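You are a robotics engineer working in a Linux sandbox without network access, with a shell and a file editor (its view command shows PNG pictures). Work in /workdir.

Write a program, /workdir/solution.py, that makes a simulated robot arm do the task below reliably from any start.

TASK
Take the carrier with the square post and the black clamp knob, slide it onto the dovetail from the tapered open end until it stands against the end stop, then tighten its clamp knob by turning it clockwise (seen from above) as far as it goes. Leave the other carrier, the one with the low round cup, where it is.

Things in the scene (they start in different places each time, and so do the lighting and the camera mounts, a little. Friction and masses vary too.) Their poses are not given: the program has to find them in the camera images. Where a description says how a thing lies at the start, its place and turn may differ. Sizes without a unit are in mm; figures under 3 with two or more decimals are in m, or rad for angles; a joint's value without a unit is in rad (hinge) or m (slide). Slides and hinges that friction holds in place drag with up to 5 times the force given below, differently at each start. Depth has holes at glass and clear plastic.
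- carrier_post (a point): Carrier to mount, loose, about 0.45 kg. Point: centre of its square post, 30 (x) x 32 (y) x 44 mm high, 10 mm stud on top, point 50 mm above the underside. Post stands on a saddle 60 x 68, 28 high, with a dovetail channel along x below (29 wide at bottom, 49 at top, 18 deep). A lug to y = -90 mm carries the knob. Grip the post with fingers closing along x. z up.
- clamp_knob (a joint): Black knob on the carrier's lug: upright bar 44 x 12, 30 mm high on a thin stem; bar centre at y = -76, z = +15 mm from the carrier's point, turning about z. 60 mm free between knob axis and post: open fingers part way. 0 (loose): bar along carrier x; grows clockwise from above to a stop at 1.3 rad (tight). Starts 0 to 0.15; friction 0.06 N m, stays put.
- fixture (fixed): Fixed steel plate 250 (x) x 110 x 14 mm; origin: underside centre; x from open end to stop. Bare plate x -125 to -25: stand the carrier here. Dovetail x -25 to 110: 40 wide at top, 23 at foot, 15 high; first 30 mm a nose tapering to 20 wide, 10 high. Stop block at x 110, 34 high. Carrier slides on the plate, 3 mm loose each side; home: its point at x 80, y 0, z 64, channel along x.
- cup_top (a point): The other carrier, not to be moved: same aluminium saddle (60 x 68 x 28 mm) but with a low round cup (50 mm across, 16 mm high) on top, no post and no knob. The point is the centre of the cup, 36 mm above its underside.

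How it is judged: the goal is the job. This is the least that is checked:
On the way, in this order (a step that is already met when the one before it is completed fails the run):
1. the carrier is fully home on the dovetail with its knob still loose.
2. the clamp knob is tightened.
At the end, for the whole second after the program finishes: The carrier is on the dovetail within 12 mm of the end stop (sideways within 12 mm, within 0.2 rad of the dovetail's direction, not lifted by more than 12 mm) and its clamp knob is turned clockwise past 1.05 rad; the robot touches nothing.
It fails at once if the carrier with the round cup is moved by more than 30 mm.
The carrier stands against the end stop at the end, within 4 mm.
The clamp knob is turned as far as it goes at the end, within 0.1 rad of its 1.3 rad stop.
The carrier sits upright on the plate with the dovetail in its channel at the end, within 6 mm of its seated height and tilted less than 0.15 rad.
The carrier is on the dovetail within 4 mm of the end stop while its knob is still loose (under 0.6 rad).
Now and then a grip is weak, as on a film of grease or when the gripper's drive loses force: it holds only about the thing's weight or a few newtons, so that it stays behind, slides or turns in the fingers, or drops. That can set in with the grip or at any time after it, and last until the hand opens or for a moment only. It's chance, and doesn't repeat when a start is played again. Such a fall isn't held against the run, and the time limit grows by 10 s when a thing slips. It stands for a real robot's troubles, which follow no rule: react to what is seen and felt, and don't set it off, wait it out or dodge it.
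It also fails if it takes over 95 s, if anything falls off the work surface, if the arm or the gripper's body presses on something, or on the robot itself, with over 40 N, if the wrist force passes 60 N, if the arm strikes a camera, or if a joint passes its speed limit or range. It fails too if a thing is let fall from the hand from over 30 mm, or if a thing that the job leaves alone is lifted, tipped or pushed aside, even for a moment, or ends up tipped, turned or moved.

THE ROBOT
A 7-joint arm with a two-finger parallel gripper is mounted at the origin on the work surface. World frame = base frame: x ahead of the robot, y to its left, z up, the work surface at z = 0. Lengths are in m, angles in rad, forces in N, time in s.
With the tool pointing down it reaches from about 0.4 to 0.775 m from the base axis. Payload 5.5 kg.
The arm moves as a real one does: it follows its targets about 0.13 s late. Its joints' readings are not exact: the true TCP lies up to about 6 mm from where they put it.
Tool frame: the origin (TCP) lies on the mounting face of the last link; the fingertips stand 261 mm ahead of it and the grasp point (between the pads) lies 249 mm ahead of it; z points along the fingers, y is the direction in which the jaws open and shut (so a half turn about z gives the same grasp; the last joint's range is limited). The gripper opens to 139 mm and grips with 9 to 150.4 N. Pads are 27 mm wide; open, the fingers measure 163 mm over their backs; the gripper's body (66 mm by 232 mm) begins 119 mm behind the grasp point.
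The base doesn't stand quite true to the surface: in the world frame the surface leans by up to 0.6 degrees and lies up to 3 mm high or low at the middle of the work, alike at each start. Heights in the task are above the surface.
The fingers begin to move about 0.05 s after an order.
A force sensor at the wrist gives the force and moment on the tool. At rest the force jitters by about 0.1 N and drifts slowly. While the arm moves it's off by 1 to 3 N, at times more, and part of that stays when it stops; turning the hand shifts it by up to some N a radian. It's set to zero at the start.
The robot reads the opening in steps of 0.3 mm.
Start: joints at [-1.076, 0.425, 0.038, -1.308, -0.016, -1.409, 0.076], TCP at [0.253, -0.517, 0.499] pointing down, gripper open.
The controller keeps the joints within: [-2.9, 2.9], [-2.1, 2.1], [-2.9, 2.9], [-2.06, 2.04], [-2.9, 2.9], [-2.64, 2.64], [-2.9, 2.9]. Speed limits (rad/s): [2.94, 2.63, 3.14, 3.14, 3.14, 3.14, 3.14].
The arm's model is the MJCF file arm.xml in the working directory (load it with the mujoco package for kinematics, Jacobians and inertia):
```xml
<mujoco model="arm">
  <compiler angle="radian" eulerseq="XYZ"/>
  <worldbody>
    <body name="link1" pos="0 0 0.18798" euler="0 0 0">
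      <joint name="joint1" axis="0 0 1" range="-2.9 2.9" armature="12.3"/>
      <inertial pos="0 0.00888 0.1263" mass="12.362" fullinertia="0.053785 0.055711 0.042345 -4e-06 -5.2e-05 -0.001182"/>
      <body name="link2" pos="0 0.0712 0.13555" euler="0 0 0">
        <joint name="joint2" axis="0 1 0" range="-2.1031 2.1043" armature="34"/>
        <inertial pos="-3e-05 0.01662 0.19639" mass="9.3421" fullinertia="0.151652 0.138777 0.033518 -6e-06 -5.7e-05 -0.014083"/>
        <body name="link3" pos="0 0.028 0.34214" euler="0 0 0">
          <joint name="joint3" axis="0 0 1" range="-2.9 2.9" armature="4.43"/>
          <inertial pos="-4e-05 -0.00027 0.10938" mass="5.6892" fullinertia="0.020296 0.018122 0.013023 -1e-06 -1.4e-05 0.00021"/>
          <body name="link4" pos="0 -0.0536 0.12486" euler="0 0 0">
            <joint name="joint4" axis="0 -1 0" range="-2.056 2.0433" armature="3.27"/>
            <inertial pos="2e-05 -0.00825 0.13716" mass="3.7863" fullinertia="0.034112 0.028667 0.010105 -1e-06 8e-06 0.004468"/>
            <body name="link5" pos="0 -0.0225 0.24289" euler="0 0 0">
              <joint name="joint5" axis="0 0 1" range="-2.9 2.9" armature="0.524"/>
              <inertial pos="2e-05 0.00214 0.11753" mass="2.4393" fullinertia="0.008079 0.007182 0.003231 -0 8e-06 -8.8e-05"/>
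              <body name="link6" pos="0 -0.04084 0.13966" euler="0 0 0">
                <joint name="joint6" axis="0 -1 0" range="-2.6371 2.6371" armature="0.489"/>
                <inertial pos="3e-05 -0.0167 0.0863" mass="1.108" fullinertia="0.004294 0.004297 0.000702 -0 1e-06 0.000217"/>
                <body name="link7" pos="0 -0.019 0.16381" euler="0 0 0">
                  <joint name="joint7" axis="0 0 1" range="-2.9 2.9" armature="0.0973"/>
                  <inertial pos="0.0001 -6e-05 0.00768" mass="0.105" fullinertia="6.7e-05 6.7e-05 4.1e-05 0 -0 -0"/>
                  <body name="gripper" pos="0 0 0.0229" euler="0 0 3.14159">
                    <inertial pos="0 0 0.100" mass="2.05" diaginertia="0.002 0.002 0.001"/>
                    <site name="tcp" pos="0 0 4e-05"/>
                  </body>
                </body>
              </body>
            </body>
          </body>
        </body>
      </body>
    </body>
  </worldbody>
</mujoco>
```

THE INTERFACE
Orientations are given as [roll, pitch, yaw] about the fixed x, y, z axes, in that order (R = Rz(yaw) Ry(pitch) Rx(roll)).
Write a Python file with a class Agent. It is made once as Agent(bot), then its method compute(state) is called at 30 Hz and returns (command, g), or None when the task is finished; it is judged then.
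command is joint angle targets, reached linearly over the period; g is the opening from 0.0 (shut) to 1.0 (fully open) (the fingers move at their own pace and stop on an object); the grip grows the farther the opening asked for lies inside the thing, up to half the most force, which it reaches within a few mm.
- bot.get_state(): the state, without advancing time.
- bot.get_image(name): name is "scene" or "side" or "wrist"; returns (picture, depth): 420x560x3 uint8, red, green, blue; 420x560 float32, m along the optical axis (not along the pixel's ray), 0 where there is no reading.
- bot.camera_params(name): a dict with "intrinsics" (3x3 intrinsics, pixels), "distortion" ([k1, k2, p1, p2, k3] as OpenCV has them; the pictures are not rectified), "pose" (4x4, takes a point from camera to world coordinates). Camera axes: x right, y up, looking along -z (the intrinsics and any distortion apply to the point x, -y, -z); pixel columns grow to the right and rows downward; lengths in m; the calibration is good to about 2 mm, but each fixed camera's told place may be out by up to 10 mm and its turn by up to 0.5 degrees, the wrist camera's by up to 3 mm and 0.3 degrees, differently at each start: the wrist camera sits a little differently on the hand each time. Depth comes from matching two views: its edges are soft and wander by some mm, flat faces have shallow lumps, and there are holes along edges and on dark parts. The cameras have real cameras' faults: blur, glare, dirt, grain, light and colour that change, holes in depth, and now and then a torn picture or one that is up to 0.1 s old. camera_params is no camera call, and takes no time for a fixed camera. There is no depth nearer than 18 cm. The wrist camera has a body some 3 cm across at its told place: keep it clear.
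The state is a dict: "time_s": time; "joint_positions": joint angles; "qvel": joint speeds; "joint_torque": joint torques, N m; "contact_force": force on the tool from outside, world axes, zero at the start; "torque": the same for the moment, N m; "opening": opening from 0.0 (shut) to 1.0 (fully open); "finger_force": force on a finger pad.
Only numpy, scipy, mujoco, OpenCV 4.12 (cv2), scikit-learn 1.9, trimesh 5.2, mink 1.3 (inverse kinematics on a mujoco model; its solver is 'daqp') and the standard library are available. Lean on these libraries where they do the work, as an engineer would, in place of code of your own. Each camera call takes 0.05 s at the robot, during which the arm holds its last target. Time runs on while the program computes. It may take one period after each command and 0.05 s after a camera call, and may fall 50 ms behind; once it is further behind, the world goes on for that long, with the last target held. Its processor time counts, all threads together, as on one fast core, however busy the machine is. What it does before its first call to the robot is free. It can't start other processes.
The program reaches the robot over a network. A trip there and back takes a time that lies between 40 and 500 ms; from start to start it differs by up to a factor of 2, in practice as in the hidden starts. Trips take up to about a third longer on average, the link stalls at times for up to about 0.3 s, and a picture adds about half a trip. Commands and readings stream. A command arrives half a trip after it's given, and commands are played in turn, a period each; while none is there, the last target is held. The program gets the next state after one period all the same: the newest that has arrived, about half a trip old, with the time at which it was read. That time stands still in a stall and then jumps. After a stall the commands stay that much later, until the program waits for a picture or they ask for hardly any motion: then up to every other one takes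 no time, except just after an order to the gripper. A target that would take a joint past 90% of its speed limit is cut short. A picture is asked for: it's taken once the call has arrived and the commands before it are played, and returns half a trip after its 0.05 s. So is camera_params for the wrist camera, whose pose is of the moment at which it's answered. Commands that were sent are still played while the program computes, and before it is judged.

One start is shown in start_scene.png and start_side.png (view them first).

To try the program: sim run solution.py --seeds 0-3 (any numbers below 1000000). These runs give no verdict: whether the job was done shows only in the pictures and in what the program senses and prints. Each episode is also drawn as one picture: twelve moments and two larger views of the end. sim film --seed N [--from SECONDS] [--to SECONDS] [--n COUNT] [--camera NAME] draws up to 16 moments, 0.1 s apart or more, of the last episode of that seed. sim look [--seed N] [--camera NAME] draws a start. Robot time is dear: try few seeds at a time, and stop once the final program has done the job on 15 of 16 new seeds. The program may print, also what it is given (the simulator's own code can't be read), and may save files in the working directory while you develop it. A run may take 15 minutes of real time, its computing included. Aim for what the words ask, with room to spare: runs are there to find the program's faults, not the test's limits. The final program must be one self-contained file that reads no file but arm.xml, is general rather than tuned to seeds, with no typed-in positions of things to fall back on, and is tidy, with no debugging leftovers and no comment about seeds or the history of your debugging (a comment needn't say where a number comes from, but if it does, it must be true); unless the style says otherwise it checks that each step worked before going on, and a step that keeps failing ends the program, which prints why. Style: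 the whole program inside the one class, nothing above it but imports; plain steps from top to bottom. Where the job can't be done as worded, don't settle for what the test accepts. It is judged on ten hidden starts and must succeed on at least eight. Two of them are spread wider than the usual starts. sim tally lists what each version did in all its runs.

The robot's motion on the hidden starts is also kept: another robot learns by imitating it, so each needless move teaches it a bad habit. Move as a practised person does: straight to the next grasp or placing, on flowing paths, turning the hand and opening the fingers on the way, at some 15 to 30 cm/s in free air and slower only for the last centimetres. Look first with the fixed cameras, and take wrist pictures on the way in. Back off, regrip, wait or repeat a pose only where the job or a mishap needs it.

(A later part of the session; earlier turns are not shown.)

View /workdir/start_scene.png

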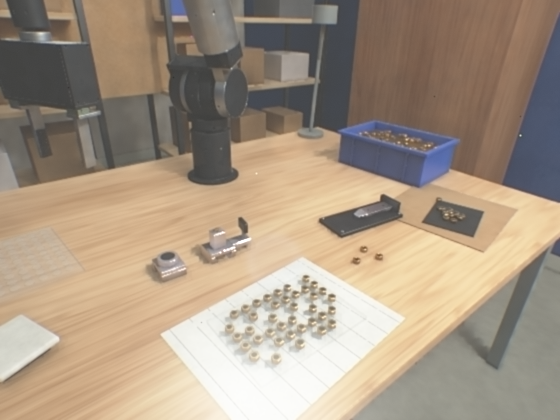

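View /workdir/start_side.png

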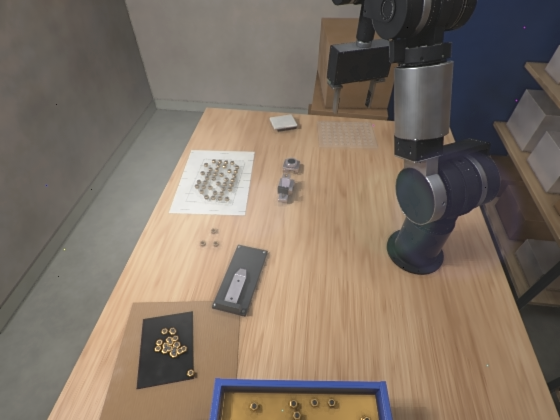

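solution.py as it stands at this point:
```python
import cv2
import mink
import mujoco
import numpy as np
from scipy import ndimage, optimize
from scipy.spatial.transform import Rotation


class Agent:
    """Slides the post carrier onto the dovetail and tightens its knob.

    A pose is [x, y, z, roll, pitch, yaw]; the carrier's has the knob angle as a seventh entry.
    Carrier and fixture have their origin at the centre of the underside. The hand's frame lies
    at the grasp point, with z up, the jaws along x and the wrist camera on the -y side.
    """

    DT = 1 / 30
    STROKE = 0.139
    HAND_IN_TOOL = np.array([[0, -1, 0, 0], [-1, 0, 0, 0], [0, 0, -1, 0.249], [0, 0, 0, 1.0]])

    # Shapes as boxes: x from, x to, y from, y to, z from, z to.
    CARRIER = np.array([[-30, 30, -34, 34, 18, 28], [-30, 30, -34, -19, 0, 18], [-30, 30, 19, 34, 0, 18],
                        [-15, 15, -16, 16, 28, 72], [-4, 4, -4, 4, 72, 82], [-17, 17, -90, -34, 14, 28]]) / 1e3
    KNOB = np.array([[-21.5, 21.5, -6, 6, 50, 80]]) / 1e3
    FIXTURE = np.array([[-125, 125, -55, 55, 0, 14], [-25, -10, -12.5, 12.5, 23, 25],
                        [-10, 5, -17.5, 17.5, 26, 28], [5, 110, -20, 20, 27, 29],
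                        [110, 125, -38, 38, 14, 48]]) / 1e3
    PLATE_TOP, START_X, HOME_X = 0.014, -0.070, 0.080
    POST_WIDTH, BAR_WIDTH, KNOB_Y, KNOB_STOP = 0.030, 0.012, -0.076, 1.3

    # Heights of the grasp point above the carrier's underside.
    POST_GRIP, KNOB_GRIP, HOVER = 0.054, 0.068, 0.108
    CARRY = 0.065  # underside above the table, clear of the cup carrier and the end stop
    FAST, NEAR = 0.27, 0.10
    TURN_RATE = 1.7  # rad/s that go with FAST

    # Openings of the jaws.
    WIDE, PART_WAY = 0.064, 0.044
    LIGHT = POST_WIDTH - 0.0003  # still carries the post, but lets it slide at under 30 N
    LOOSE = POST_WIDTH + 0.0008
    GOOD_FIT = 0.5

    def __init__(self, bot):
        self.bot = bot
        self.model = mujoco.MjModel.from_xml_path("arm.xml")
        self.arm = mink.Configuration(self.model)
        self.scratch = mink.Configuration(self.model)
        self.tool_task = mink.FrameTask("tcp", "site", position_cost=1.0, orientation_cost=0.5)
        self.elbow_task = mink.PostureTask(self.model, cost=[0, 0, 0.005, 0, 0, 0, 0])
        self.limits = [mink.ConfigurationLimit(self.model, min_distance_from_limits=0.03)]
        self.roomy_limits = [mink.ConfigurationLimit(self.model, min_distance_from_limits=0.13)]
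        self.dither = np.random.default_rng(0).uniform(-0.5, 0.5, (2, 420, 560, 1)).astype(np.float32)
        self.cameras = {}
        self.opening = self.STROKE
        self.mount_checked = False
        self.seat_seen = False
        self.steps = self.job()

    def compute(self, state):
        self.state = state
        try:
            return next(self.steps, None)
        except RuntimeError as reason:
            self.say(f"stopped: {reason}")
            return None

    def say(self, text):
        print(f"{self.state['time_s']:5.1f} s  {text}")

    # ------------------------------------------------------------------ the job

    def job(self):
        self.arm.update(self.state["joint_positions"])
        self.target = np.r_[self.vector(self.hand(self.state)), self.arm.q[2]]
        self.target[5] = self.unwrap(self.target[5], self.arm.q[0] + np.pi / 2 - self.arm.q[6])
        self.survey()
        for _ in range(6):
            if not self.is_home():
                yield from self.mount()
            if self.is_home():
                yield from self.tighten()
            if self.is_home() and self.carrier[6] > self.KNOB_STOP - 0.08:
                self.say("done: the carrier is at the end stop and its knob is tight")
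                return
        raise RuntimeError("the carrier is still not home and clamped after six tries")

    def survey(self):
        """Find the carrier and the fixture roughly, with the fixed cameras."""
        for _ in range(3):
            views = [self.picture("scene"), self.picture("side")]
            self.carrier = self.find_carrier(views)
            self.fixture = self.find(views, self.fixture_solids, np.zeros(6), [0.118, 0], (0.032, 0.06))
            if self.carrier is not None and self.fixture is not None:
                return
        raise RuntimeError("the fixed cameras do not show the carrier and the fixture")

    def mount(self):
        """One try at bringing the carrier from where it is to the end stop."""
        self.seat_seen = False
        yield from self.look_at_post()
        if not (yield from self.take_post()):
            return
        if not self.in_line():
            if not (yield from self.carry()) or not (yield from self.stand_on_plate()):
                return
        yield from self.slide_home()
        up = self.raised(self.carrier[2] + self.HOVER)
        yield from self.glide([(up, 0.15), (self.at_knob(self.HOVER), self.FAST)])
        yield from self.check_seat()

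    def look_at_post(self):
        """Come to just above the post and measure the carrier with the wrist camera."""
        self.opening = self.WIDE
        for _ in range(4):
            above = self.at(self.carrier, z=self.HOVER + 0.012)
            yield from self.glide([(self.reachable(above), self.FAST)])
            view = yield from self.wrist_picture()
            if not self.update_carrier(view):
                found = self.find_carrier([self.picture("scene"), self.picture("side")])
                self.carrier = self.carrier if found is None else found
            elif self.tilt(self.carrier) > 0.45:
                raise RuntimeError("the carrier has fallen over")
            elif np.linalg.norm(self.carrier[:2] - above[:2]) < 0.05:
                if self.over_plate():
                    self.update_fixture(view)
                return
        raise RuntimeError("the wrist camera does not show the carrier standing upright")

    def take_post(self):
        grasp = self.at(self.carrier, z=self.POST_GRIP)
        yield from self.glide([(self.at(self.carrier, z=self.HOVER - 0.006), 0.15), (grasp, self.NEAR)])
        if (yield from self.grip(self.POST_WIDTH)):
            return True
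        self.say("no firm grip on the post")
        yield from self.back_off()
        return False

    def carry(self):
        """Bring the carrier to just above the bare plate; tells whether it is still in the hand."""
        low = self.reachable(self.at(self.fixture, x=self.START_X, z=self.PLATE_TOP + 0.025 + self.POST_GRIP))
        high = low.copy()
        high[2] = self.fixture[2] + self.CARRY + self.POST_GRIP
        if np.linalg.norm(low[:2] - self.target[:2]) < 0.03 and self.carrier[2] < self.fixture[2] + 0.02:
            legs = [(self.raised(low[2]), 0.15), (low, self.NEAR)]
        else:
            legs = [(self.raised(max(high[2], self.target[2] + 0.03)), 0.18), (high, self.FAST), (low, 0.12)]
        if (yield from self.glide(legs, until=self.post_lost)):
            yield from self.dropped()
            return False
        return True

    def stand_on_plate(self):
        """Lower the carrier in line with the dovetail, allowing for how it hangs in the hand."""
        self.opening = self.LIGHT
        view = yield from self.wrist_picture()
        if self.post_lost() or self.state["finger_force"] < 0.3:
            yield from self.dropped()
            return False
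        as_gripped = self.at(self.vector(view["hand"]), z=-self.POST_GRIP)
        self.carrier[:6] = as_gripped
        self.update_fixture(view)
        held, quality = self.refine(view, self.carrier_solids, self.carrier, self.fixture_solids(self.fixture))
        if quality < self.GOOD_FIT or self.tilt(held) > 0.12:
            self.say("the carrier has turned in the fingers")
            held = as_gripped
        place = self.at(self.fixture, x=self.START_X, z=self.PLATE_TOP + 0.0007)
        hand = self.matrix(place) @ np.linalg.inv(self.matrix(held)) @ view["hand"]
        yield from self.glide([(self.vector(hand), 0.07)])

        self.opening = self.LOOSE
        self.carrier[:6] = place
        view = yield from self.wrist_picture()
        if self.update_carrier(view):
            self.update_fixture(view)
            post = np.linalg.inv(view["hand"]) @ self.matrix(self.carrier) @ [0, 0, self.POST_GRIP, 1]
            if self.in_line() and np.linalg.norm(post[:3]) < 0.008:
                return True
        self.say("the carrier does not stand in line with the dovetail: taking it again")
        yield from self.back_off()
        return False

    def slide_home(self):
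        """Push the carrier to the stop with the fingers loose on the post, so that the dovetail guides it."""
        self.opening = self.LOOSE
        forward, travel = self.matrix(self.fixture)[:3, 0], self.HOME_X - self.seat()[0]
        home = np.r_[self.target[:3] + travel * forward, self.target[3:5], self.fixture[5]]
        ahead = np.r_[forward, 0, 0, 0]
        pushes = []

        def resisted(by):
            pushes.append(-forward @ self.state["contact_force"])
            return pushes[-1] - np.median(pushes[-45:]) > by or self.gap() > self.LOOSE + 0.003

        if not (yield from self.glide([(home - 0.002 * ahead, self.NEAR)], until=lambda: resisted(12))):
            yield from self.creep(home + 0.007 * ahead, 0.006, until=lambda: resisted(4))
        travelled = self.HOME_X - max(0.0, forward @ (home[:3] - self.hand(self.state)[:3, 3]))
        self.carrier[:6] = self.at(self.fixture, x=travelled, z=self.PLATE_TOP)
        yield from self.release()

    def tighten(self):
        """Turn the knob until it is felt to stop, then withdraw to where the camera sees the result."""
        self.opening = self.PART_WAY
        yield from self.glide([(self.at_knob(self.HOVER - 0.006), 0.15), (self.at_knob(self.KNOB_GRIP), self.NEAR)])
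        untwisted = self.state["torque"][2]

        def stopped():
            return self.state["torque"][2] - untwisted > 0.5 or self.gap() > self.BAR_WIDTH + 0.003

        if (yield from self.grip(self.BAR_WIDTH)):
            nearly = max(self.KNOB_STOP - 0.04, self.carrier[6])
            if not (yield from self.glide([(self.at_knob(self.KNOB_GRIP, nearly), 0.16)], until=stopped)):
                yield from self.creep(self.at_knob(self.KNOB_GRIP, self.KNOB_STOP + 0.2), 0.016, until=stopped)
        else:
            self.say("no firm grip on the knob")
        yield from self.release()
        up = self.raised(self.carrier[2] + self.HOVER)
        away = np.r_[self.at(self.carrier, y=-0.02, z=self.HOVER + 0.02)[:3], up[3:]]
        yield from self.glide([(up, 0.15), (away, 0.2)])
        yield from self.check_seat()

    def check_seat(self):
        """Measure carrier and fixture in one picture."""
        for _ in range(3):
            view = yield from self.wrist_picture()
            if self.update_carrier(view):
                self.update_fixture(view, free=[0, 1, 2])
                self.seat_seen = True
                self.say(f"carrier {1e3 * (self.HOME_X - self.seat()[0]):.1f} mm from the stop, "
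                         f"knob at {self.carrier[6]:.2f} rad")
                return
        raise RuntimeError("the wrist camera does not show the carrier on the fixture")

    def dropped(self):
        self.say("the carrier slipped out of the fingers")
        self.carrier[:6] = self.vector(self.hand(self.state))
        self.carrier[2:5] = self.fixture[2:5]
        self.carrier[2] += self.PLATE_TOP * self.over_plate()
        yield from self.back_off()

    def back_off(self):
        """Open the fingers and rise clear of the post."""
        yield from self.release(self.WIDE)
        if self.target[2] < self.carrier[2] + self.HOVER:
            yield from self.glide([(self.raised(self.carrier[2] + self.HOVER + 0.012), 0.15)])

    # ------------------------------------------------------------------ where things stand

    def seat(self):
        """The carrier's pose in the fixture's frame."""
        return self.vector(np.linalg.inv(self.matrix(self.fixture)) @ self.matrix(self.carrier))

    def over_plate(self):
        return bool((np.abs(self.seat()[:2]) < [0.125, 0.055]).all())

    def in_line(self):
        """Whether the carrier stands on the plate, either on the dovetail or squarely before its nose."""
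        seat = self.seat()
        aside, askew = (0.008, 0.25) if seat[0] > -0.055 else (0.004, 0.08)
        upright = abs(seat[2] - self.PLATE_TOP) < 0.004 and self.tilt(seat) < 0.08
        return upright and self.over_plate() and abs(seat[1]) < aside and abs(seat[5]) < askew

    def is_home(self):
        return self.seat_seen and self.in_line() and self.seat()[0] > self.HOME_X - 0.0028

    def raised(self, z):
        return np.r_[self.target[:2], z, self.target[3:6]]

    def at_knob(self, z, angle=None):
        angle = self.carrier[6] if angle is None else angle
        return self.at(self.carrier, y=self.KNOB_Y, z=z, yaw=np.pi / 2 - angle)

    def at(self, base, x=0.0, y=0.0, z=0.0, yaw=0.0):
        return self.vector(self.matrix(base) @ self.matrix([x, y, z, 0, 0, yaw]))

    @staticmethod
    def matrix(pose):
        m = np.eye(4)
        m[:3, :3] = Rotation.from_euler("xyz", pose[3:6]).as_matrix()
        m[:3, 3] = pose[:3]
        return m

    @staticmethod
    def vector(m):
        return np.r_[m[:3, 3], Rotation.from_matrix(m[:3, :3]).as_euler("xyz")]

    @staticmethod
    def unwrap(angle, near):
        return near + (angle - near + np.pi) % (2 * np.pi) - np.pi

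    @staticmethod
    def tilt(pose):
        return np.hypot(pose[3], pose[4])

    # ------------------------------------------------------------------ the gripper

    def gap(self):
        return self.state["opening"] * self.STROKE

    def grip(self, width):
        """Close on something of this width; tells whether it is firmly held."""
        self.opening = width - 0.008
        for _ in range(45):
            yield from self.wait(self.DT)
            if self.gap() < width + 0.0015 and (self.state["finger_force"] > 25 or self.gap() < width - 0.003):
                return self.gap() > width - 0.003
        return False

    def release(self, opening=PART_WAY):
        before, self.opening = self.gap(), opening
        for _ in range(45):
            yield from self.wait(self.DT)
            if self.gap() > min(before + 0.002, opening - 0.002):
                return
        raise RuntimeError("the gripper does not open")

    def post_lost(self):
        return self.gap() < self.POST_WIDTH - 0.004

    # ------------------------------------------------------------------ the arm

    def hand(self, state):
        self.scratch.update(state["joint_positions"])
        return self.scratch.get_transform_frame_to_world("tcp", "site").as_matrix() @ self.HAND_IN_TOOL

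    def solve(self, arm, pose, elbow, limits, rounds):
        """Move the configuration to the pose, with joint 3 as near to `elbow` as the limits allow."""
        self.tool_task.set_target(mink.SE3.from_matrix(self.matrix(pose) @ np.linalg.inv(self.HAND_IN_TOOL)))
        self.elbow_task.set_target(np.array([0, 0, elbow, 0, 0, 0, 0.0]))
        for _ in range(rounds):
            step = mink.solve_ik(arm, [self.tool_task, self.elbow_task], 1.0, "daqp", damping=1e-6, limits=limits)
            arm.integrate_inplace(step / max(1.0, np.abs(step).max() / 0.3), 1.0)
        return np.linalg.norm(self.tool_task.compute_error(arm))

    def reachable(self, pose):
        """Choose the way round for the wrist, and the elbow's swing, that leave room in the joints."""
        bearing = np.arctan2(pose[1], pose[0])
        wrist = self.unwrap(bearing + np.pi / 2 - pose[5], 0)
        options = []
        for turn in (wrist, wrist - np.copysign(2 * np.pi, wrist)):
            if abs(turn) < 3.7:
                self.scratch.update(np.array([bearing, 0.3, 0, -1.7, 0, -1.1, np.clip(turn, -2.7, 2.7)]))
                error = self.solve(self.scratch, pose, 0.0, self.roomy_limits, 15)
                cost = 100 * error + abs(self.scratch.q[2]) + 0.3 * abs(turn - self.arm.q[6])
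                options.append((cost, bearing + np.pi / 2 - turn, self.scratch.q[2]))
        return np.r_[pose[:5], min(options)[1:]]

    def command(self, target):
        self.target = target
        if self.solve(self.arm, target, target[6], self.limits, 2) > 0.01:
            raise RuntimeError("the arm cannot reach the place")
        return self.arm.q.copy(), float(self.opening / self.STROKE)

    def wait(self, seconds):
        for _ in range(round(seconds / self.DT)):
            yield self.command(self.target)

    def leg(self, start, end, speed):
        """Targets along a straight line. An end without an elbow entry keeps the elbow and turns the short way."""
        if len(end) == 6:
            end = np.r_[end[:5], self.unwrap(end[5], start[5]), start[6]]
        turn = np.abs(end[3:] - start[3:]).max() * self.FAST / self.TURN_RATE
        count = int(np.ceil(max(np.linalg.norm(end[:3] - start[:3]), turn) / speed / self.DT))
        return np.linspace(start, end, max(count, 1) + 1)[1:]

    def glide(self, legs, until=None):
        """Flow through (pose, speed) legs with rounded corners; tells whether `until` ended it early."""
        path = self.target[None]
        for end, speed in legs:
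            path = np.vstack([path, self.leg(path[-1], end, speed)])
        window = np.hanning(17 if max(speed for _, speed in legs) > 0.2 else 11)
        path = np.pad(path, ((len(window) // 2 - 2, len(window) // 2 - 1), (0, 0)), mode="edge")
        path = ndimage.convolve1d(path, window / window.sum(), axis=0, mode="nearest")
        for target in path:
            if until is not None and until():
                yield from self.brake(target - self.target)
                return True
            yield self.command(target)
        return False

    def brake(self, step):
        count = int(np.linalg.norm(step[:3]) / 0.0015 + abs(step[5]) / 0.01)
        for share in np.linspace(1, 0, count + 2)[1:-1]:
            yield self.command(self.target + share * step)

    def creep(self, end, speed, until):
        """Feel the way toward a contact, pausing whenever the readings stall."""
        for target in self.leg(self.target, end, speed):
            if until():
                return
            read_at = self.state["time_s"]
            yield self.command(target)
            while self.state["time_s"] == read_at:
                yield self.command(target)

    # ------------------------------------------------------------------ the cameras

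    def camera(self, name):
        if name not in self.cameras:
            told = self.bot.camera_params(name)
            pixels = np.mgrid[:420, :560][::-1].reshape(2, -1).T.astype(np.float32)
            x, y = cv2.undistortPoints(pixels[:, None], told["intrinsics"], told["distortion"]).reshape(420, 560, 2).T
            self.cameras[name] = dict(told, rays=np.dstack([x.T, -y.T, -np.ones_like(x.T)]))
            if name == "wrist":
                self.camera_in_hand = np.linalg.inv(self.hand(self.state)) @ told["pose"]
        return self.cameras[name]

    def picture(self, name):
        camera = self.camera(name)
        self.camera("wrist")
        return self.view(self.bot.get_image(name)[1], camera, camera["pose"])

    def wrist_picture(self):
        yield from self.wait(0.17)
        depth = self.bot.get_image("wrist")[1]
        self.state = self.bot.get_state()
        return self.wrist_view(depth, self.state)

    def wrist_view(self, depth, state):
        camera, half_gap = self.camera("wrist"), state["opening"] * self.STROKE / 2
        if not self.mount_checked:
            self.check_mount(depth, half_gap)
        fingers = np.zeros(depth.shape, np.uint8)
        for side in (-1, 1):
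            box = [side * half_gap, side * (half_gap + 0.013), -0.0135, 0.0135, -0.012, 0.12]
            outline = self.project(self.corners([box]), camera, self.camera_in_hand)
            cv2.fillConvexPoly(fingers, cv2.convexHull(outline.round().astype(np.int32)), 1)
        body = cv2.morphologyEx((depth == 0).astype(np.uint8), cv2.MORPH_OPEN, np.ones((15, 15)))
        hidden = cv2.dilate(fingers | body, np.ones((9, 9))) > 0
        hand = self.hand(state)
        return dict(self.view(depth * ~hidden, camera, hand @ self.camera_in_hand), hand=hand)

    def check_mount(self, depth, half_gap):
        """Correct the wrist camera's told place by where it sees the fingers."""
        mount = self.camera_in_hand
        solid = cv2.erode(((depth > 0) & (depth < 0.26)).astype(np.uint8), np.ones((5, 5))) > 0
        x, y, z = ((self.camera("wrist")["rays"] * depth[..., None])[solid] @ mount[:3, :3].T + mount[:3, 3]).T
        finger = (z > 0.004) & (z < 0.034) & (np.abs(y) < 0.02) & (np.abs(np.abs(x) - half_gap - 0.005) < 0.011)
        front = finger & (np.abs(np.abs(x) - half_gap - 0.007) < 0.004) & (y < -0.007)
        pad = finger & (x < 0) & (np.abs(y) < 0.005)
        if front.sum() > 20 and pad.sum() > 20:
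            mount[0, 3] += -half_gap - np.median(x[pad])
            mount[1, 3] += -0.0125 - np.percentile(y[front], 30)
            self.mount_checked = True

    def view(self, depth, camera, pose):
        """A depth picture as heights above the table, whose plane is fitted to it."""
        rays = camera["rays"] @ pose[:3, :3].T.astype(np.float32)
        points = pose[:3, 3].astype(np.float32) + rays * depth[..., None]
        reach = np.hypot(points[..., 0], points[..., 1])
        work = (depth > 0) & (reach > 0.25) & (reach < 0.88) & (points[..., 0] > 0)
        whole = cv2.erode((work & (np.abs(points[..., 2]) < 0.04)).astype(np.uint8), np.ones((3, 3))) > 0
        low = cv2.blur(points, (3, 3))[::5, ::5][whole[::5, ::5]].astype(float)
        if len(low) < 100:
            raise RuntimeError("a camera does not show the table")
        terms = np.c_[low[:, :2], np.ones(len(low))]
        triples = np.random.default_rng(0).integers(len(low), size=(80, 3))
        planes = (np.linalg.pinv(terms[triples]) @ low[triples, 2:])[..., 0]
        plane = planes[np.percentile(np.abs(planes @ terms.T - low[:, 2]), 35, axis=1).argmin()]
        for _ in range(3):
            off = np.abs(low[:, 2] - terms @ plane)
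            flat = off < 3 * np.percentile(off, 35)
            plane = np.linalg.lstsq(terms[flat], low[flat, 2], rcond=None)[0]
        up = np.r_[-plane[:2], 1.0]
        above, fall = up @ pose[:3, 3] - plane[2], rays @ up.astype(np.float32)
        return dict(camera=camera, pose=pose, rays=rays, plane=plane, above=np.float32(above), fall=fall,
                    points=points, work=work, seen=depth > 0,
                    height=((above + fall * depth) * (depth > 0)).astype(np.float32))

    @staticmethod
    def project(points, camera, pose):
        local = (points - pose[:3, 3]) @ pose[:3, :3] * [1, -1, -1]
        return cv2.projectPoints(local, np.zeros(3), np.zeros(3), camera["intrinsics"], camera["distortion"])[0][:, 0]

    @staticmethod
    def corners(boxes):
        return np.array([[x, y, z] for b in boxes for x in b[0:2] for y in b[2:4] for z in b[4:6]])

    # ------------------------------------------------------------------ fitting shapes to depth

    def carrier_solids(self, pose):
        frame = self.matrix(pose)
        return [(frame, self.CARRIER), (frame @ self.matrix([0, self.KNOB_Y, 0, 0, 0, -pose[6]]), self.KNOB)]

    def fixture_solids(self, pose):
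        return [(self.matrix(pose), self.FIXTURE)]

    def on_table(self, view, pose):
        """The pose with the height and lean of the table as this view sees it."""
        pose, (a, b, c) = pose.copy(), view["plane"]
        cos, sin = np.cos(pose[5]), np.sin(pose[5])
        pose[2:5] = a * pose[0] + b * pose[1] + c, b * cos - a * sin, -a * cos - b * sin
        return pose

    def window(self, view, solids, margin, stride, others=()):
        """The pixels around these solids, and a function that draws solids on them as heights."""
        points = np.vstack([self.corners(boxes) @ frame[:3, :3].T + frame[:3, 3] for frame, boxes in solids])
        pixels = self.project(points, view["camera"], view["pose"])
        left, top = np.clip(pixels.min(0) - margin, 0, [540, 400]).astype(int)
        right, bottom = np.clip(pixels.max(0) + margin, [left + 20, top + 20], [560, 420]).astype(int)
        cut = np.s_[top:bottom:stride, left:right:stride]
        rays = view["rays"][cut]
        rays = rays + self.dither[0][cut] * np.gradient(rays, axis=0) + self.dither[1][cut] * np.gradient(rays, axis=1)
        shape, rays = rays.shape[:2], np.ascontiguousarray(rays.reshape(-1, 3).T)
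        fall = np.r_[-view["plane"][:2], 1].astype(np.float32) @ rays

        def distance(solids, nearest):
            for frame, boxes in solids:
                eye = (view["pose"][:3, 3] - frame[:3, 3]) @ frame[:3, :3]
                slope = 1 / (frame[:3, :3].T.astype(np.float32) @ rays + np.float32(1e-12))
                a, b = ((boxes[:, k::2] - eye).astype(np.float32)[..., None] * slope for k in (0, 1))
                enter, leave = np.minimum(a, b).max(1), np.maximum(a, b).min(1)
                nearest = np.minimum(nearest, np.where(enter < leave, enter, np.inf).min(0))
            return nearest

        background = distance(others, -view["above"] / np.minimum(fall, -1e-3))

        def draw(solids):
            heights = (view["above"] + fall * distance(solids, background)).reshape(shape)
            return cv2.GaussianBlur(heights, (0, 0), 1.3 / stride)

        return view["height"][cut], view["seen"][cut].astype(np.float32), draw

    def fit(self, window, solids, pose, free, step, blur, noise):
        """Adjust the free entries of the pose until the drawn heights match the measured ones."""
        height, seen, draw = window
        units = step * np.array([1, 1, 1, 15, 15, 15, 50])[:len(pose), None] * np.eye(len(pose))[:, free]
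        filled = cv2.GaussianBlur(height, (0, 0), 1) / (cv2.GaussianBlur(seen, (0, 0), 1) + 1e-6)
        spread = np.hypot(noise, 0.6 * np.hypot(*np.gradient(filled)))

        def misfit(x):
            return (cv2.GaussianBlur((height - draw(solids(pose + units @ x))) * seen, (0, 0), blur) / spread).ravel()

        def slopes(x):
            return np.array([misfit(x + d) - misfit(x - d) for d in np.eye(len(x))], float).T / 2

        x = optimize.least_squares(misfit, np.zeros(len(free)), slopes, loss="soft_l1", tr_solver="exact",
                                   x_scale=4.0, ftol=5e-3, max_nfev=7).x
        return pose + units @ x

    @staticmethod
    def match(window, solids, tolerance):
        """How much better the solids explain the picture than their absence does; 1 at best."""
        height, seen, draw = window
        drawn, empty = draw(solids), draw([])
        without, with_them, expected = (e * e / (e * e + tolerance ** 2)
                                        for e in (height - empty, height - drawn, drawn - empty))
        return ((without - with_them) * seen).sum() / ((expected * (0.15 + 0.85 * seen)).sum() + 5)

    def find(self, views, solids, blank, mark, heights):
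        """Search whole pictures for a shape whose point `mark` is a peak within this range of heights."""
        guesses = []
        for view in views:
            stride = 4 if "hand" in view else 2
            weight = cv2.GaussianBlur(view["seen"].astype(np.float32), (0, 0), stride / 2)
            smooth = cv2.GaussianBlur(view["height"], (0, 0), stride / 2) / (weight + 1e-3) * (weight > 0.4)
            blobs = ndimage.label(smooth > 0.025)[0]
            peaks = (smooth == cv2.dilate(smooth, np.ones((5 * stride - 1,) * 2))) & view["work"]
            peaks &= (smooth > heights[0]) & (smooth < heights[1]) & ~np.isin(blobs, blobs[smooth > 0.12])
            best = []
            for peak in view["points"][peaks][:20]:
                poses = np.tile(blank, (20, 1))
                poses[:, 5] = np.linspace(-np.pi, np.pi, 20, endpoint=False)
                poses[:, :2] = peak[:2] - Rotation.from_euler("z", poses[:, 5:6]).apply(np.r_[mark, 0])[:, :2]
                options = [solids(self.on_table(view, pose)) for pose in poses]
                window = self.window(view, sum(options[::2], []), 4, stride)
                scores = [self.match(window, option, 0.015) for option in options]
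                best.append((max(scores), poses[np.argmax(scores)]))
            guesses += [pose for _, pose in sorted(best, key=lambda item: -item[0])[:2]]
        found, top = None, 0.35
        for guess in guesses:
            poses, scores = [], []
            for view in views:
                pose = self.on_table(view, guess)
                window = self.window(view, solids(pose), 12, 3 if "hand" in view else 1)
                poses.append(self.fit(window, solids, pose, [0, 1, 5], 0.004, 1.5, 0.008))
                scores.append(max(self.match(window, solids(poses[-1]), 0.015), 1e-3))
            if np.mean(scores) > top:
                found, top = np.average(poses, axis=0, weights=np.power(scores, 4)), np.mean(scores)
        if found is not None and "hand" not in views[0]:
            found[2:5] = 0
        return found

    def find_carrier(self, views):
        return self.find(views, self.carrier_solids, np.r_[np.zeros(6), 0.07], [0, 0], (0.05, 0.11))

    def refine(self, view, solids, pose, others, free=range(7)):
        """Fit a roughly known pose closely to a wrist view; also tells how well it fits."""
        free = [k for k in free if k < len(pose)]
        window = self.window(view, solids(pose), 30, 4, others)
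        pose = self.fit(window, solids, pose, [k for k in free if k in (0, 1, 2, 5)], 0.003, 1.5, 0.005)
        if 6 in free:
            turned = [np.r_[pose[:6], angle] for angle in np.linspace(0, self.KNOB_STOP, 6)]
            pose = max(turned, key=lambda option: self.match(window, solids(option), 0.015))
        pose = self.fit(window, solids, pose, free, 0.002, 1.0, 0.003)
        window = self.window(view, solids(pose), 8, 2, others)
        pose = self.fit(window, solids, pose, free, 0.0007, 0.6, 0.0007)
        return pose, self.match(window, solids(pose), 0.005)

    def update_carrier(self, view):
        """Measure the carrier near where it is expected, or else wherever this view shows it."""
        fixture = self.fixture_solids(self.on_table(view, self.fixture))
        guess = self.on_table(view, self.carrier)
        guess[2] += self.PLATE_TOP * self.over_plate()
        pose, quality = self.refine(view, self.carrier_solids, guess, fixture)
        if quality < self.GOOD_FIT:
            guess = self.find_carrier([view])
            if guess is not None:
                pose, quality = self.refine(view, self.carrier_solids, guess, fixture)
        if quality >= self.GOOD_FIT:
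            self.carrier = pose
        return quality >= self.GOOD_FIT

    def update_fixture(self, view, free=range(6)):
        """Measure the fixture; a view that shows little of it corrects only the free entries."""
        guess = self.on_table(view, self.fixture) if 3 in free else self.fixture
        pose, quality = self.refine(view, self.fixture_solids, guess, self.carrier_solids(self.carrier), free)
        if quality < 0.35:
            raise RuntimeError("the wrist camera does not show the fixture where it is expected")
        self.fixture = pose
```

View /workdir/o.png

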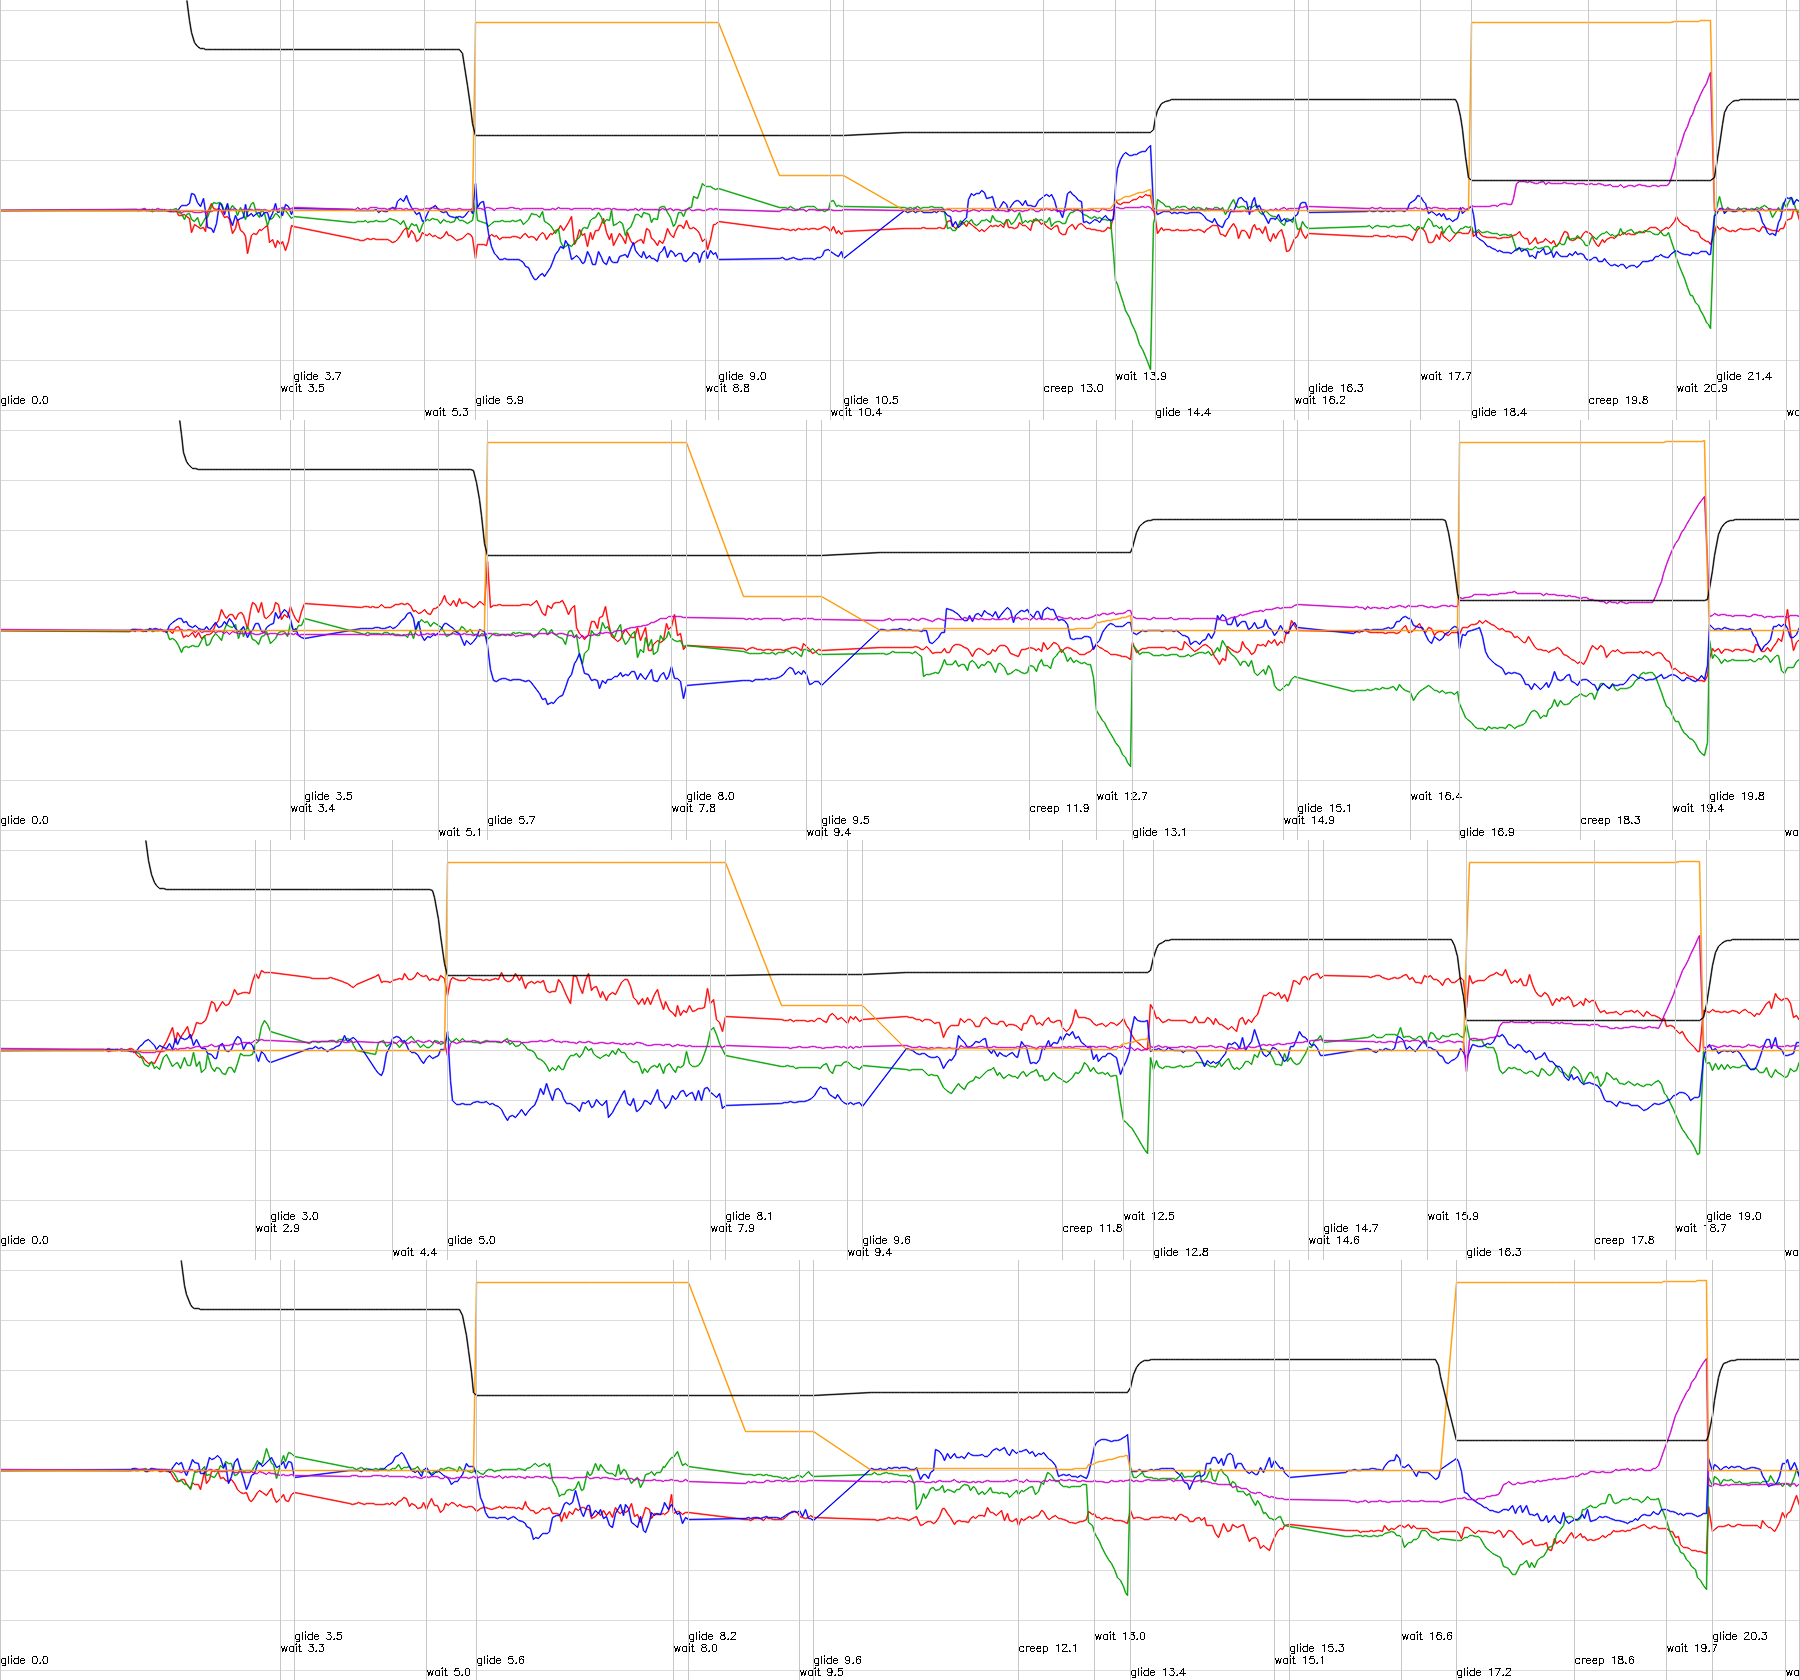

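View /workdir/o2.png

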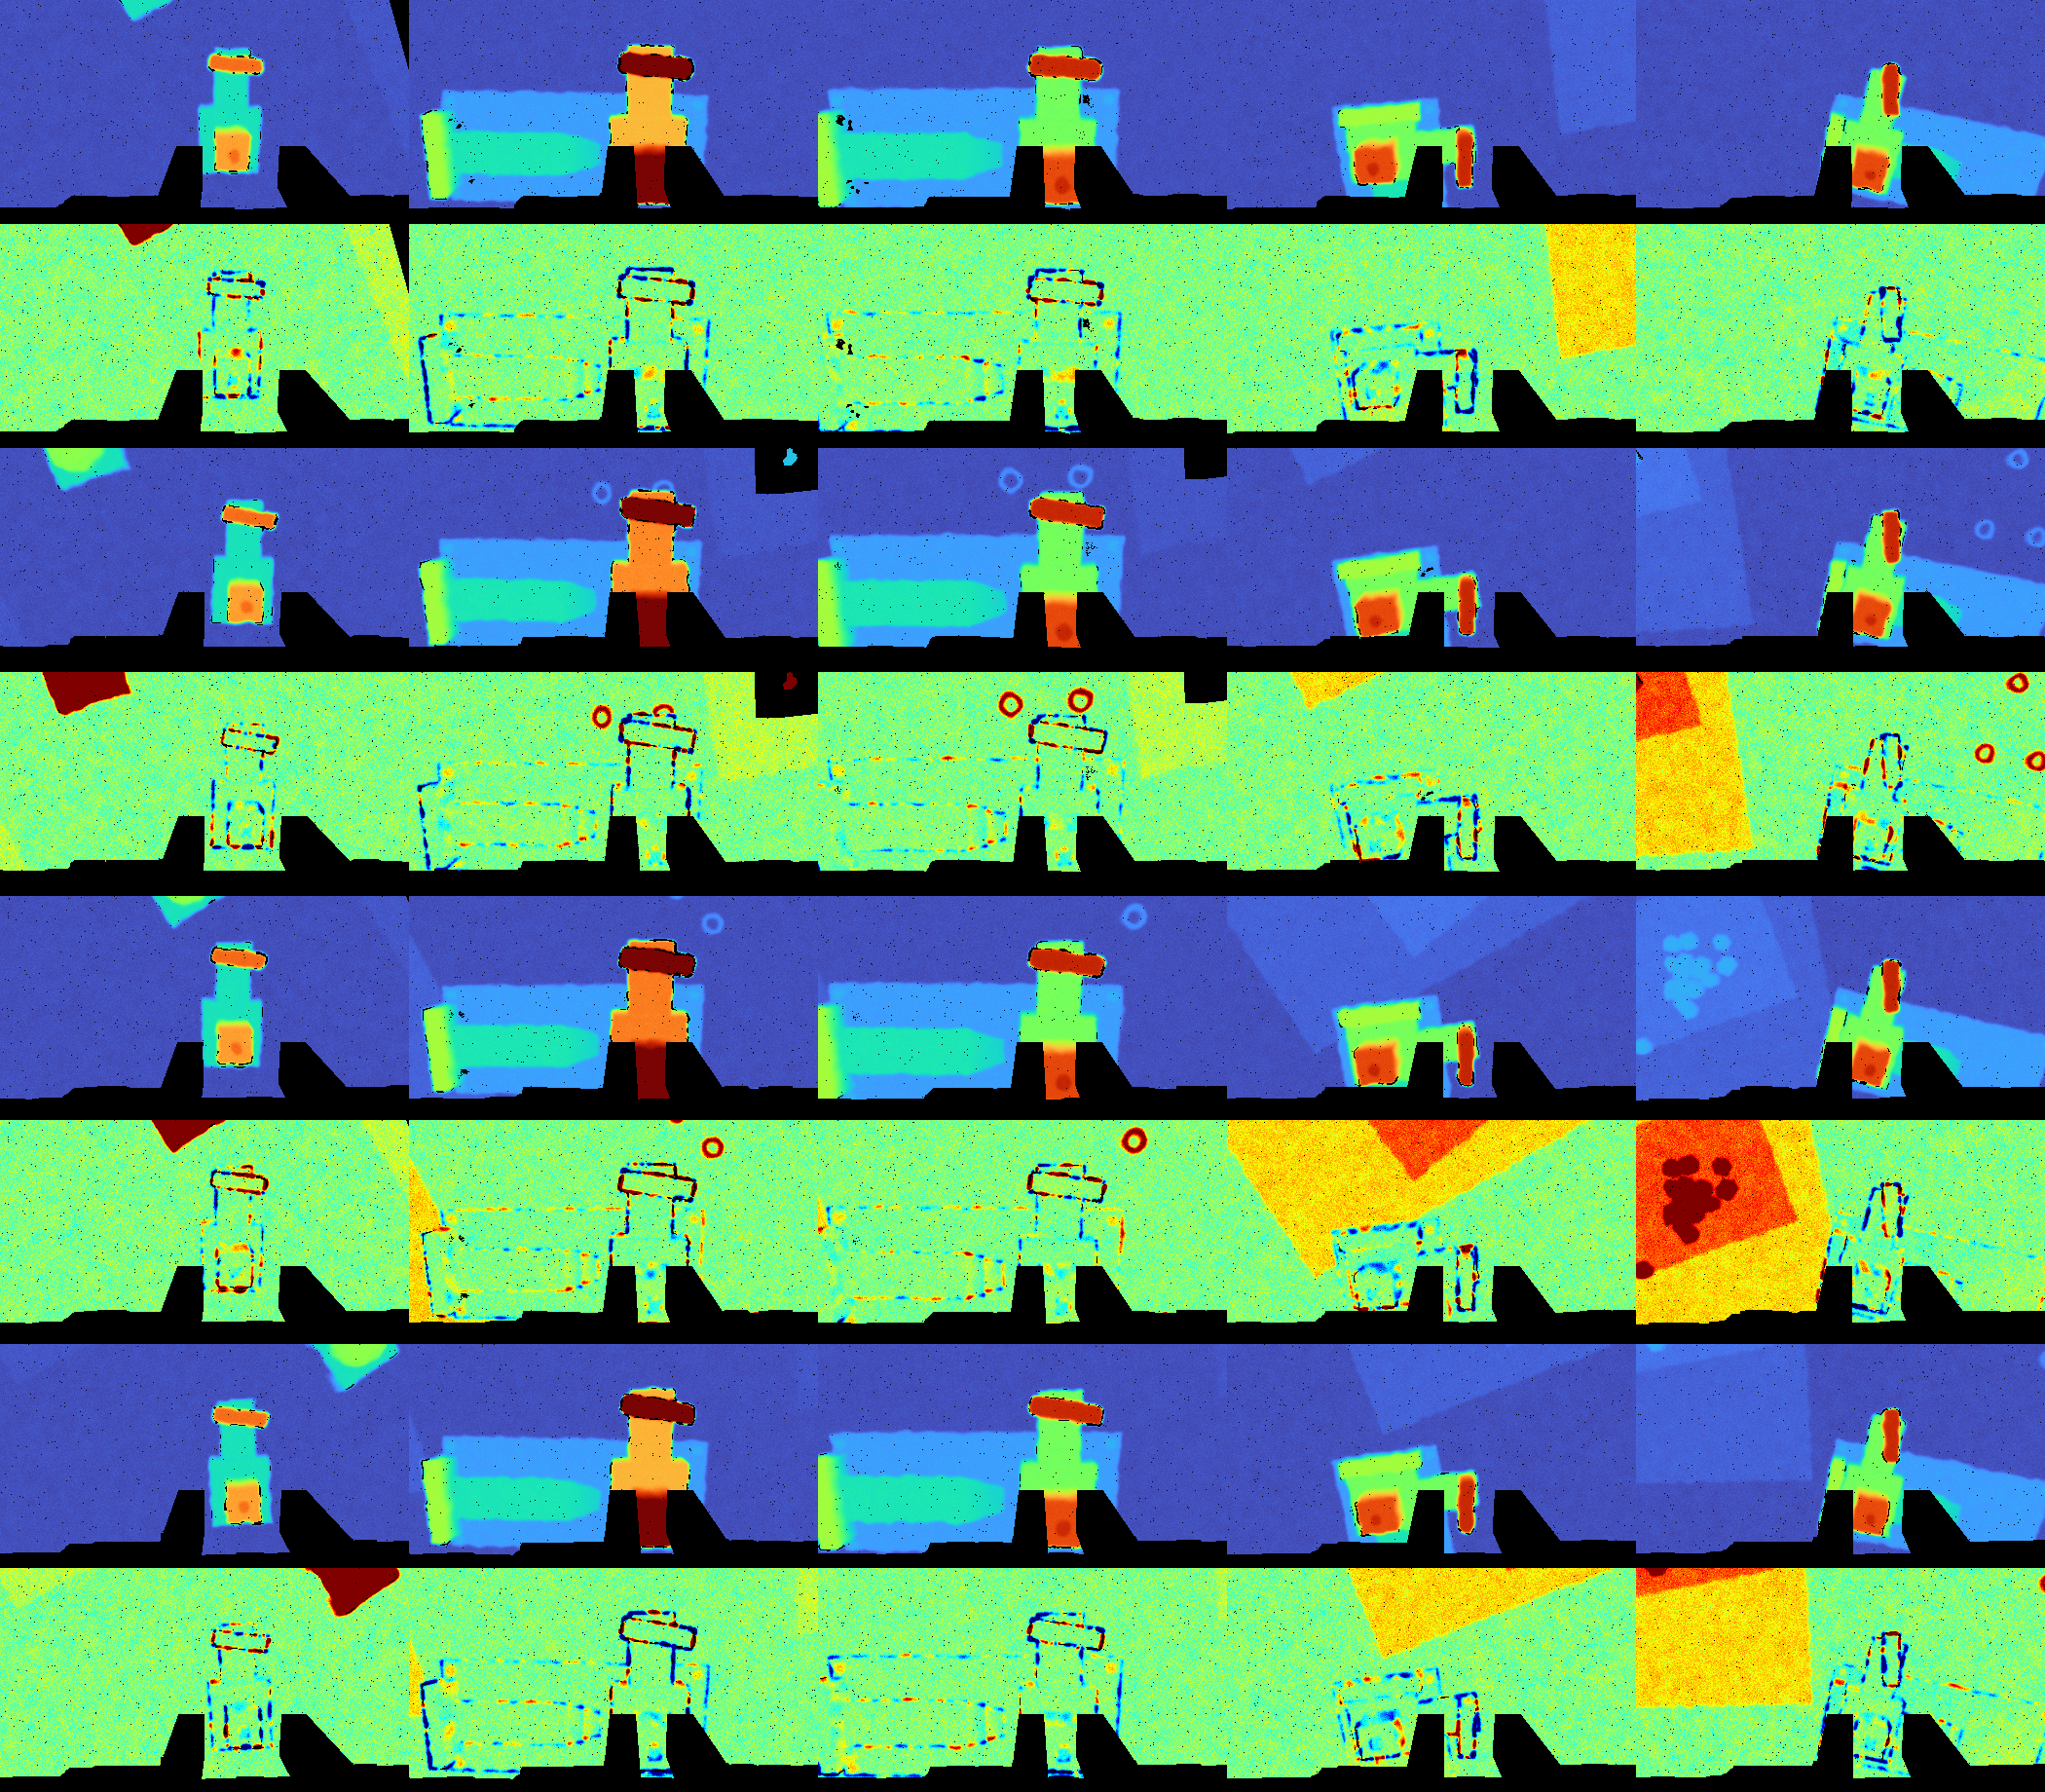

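```bash
cd /workdir; cat > ed2.py <<'E'
exec(open('ed.py').read().split('rep("[-17')[0])
rep("-0.0125 - np","-0.0135 - np")
rep("self.HOME_X - 0.0028","self.HOME_X - 0.0022")
rep('''                yield from self.creep(self.at_knob(self.KNOB_GRIP, self.KNOB_STOP + 0.2), 0.016, until=stopped)
''','''                beyond = self.at_knob(self.KNOB_GRIP, self.KNOB_STOP + 0.2)
                beyond[:3] += 0.004 * self.matrix(self.fixture)[:3, 0]  # lean on the end stop as the torque builds
                yield from self.creep(beyond, 0.016, until=stopped)
''')
rep('''        if quality < 0.35:
            raise RuntimeError("the wrist camera does not show the fixture where it is expected")
        self.fixture = pose
''','''        if quality >= least:
            self.fixture = pose
        return quality >= least
''')
rep("def update_fixture(self, view, free=range(6)):","def update_fixture(self, view, free=range(6), least=GOOD_FIT):")
rep('''            if self.update_carrier(view):
                self.update_fixture(view, free=[0, 1, 2])
''','''            if self.update_carrier(view) and self.update_fixture(view, free=[0, 1, 2], least=0.3):
''')
rep('''        if self.update_carrier(view):
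            self.update_fixture(view)
            post''','''        if self.update_carrier(view) and self.update_fixture(view):
            post''')
open('solution.py','w').write(s)
E
python ed2.py; cat > kin.py <<'E'
from solution import *
rng=np.random.default_rng(1); lim=np.array([2.94,2.63,3.14,3.14,3.14,3.14,3.14]); res=[]
np.set_printoptions(precision=2,suppress=True,linewidth=200)
for n in range(150):
    a=Agent(None); q=np.array([-1.076,0.425,0.038,-1.308,-0.016,-1.409,0.076]); a.state=dict(joint_positions=q,opening=30/139)
    a.arm.update(q); a.target=np.r_[a.vector(a.hand(a.state)),q[2]]
    while True:
        c=np.r_[rng.uniform(.33,.68),rng.uniform(-.53,.05),0,0,0,rng.uniform(-3.14,3.14) if n%2 else 0,.1]; f=np.r_[rng.uniform(.36,.68),rng.uniform(0,.32),0,0,0,1.57+rng.uniform(-.6,.6)]
        if n%2==0: c[5]=np.arctan2(c[1],c[0])-np.pi/2+rng.uniform(-.5,.5)
        if .38<np.hypot(*c[:2])<.78 and np.hypot(*a.at(f,x=.08,y=-.076)[:2])<.79: break
    a.carrier=c;a.fixture=f; Q=[q]; 
    def run(g): Q.extend(x[0] for x in g)
    try:
        run(a.glide([(a.reachable(a.at(c,z=.12)),a.FAST)])); c[5]+=rng.normal()*.05; c[:2]+=rng.normal(size=2)*.007
        run(a.glide([(a.at(c,z=.1),.15),(a.at(c,z=.054),.1)])); e=np.linalg.norm(a.tool_task.compute_error(a.arm)); run(a.carry())
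        run(a.glide([(a.at(f,x=-.07,z=.068),.07)])); run(a.glide([(a.at(f,x=.08,z=.068),.1)])); a.carrier[:6]=a.at(f,x=.08,z=.014)
        run(a.glide([(a.raised(.122),.15),(a.at_knob(.108),.27)])); run(a.glide([(a.at_knob(.068),.1)])); run(a.glide([(a.at_knob(.068,1.4),.16)]))
    except RuntimeError as x: print(x,c,f,len(Q)); continue
    Q=np.array(Q); res.append(np.r_[(abs(np.diff(Q,axis=0))*30/lim).max(),abs(np.diff(Q,2,axis=0))[:,:6].max()*900,abs(Q[:,2]).max(),e*1e3,len(Q)/30])
res=np.array(res); print(np.percentile(res,[50,90,98,100],axis=0))
E
OMP_NUM_THREADS=1 python kin.py
```

```text
[[ 0.57  2.79  0.3   0.   12.42]
 [ 0.64  4.19  0.89  0.   13.  ]
 [ 0.72  9.46  1.21  0.   13.33]
 [ 0.78 23.03  1.29  0.01 13.47]]
```

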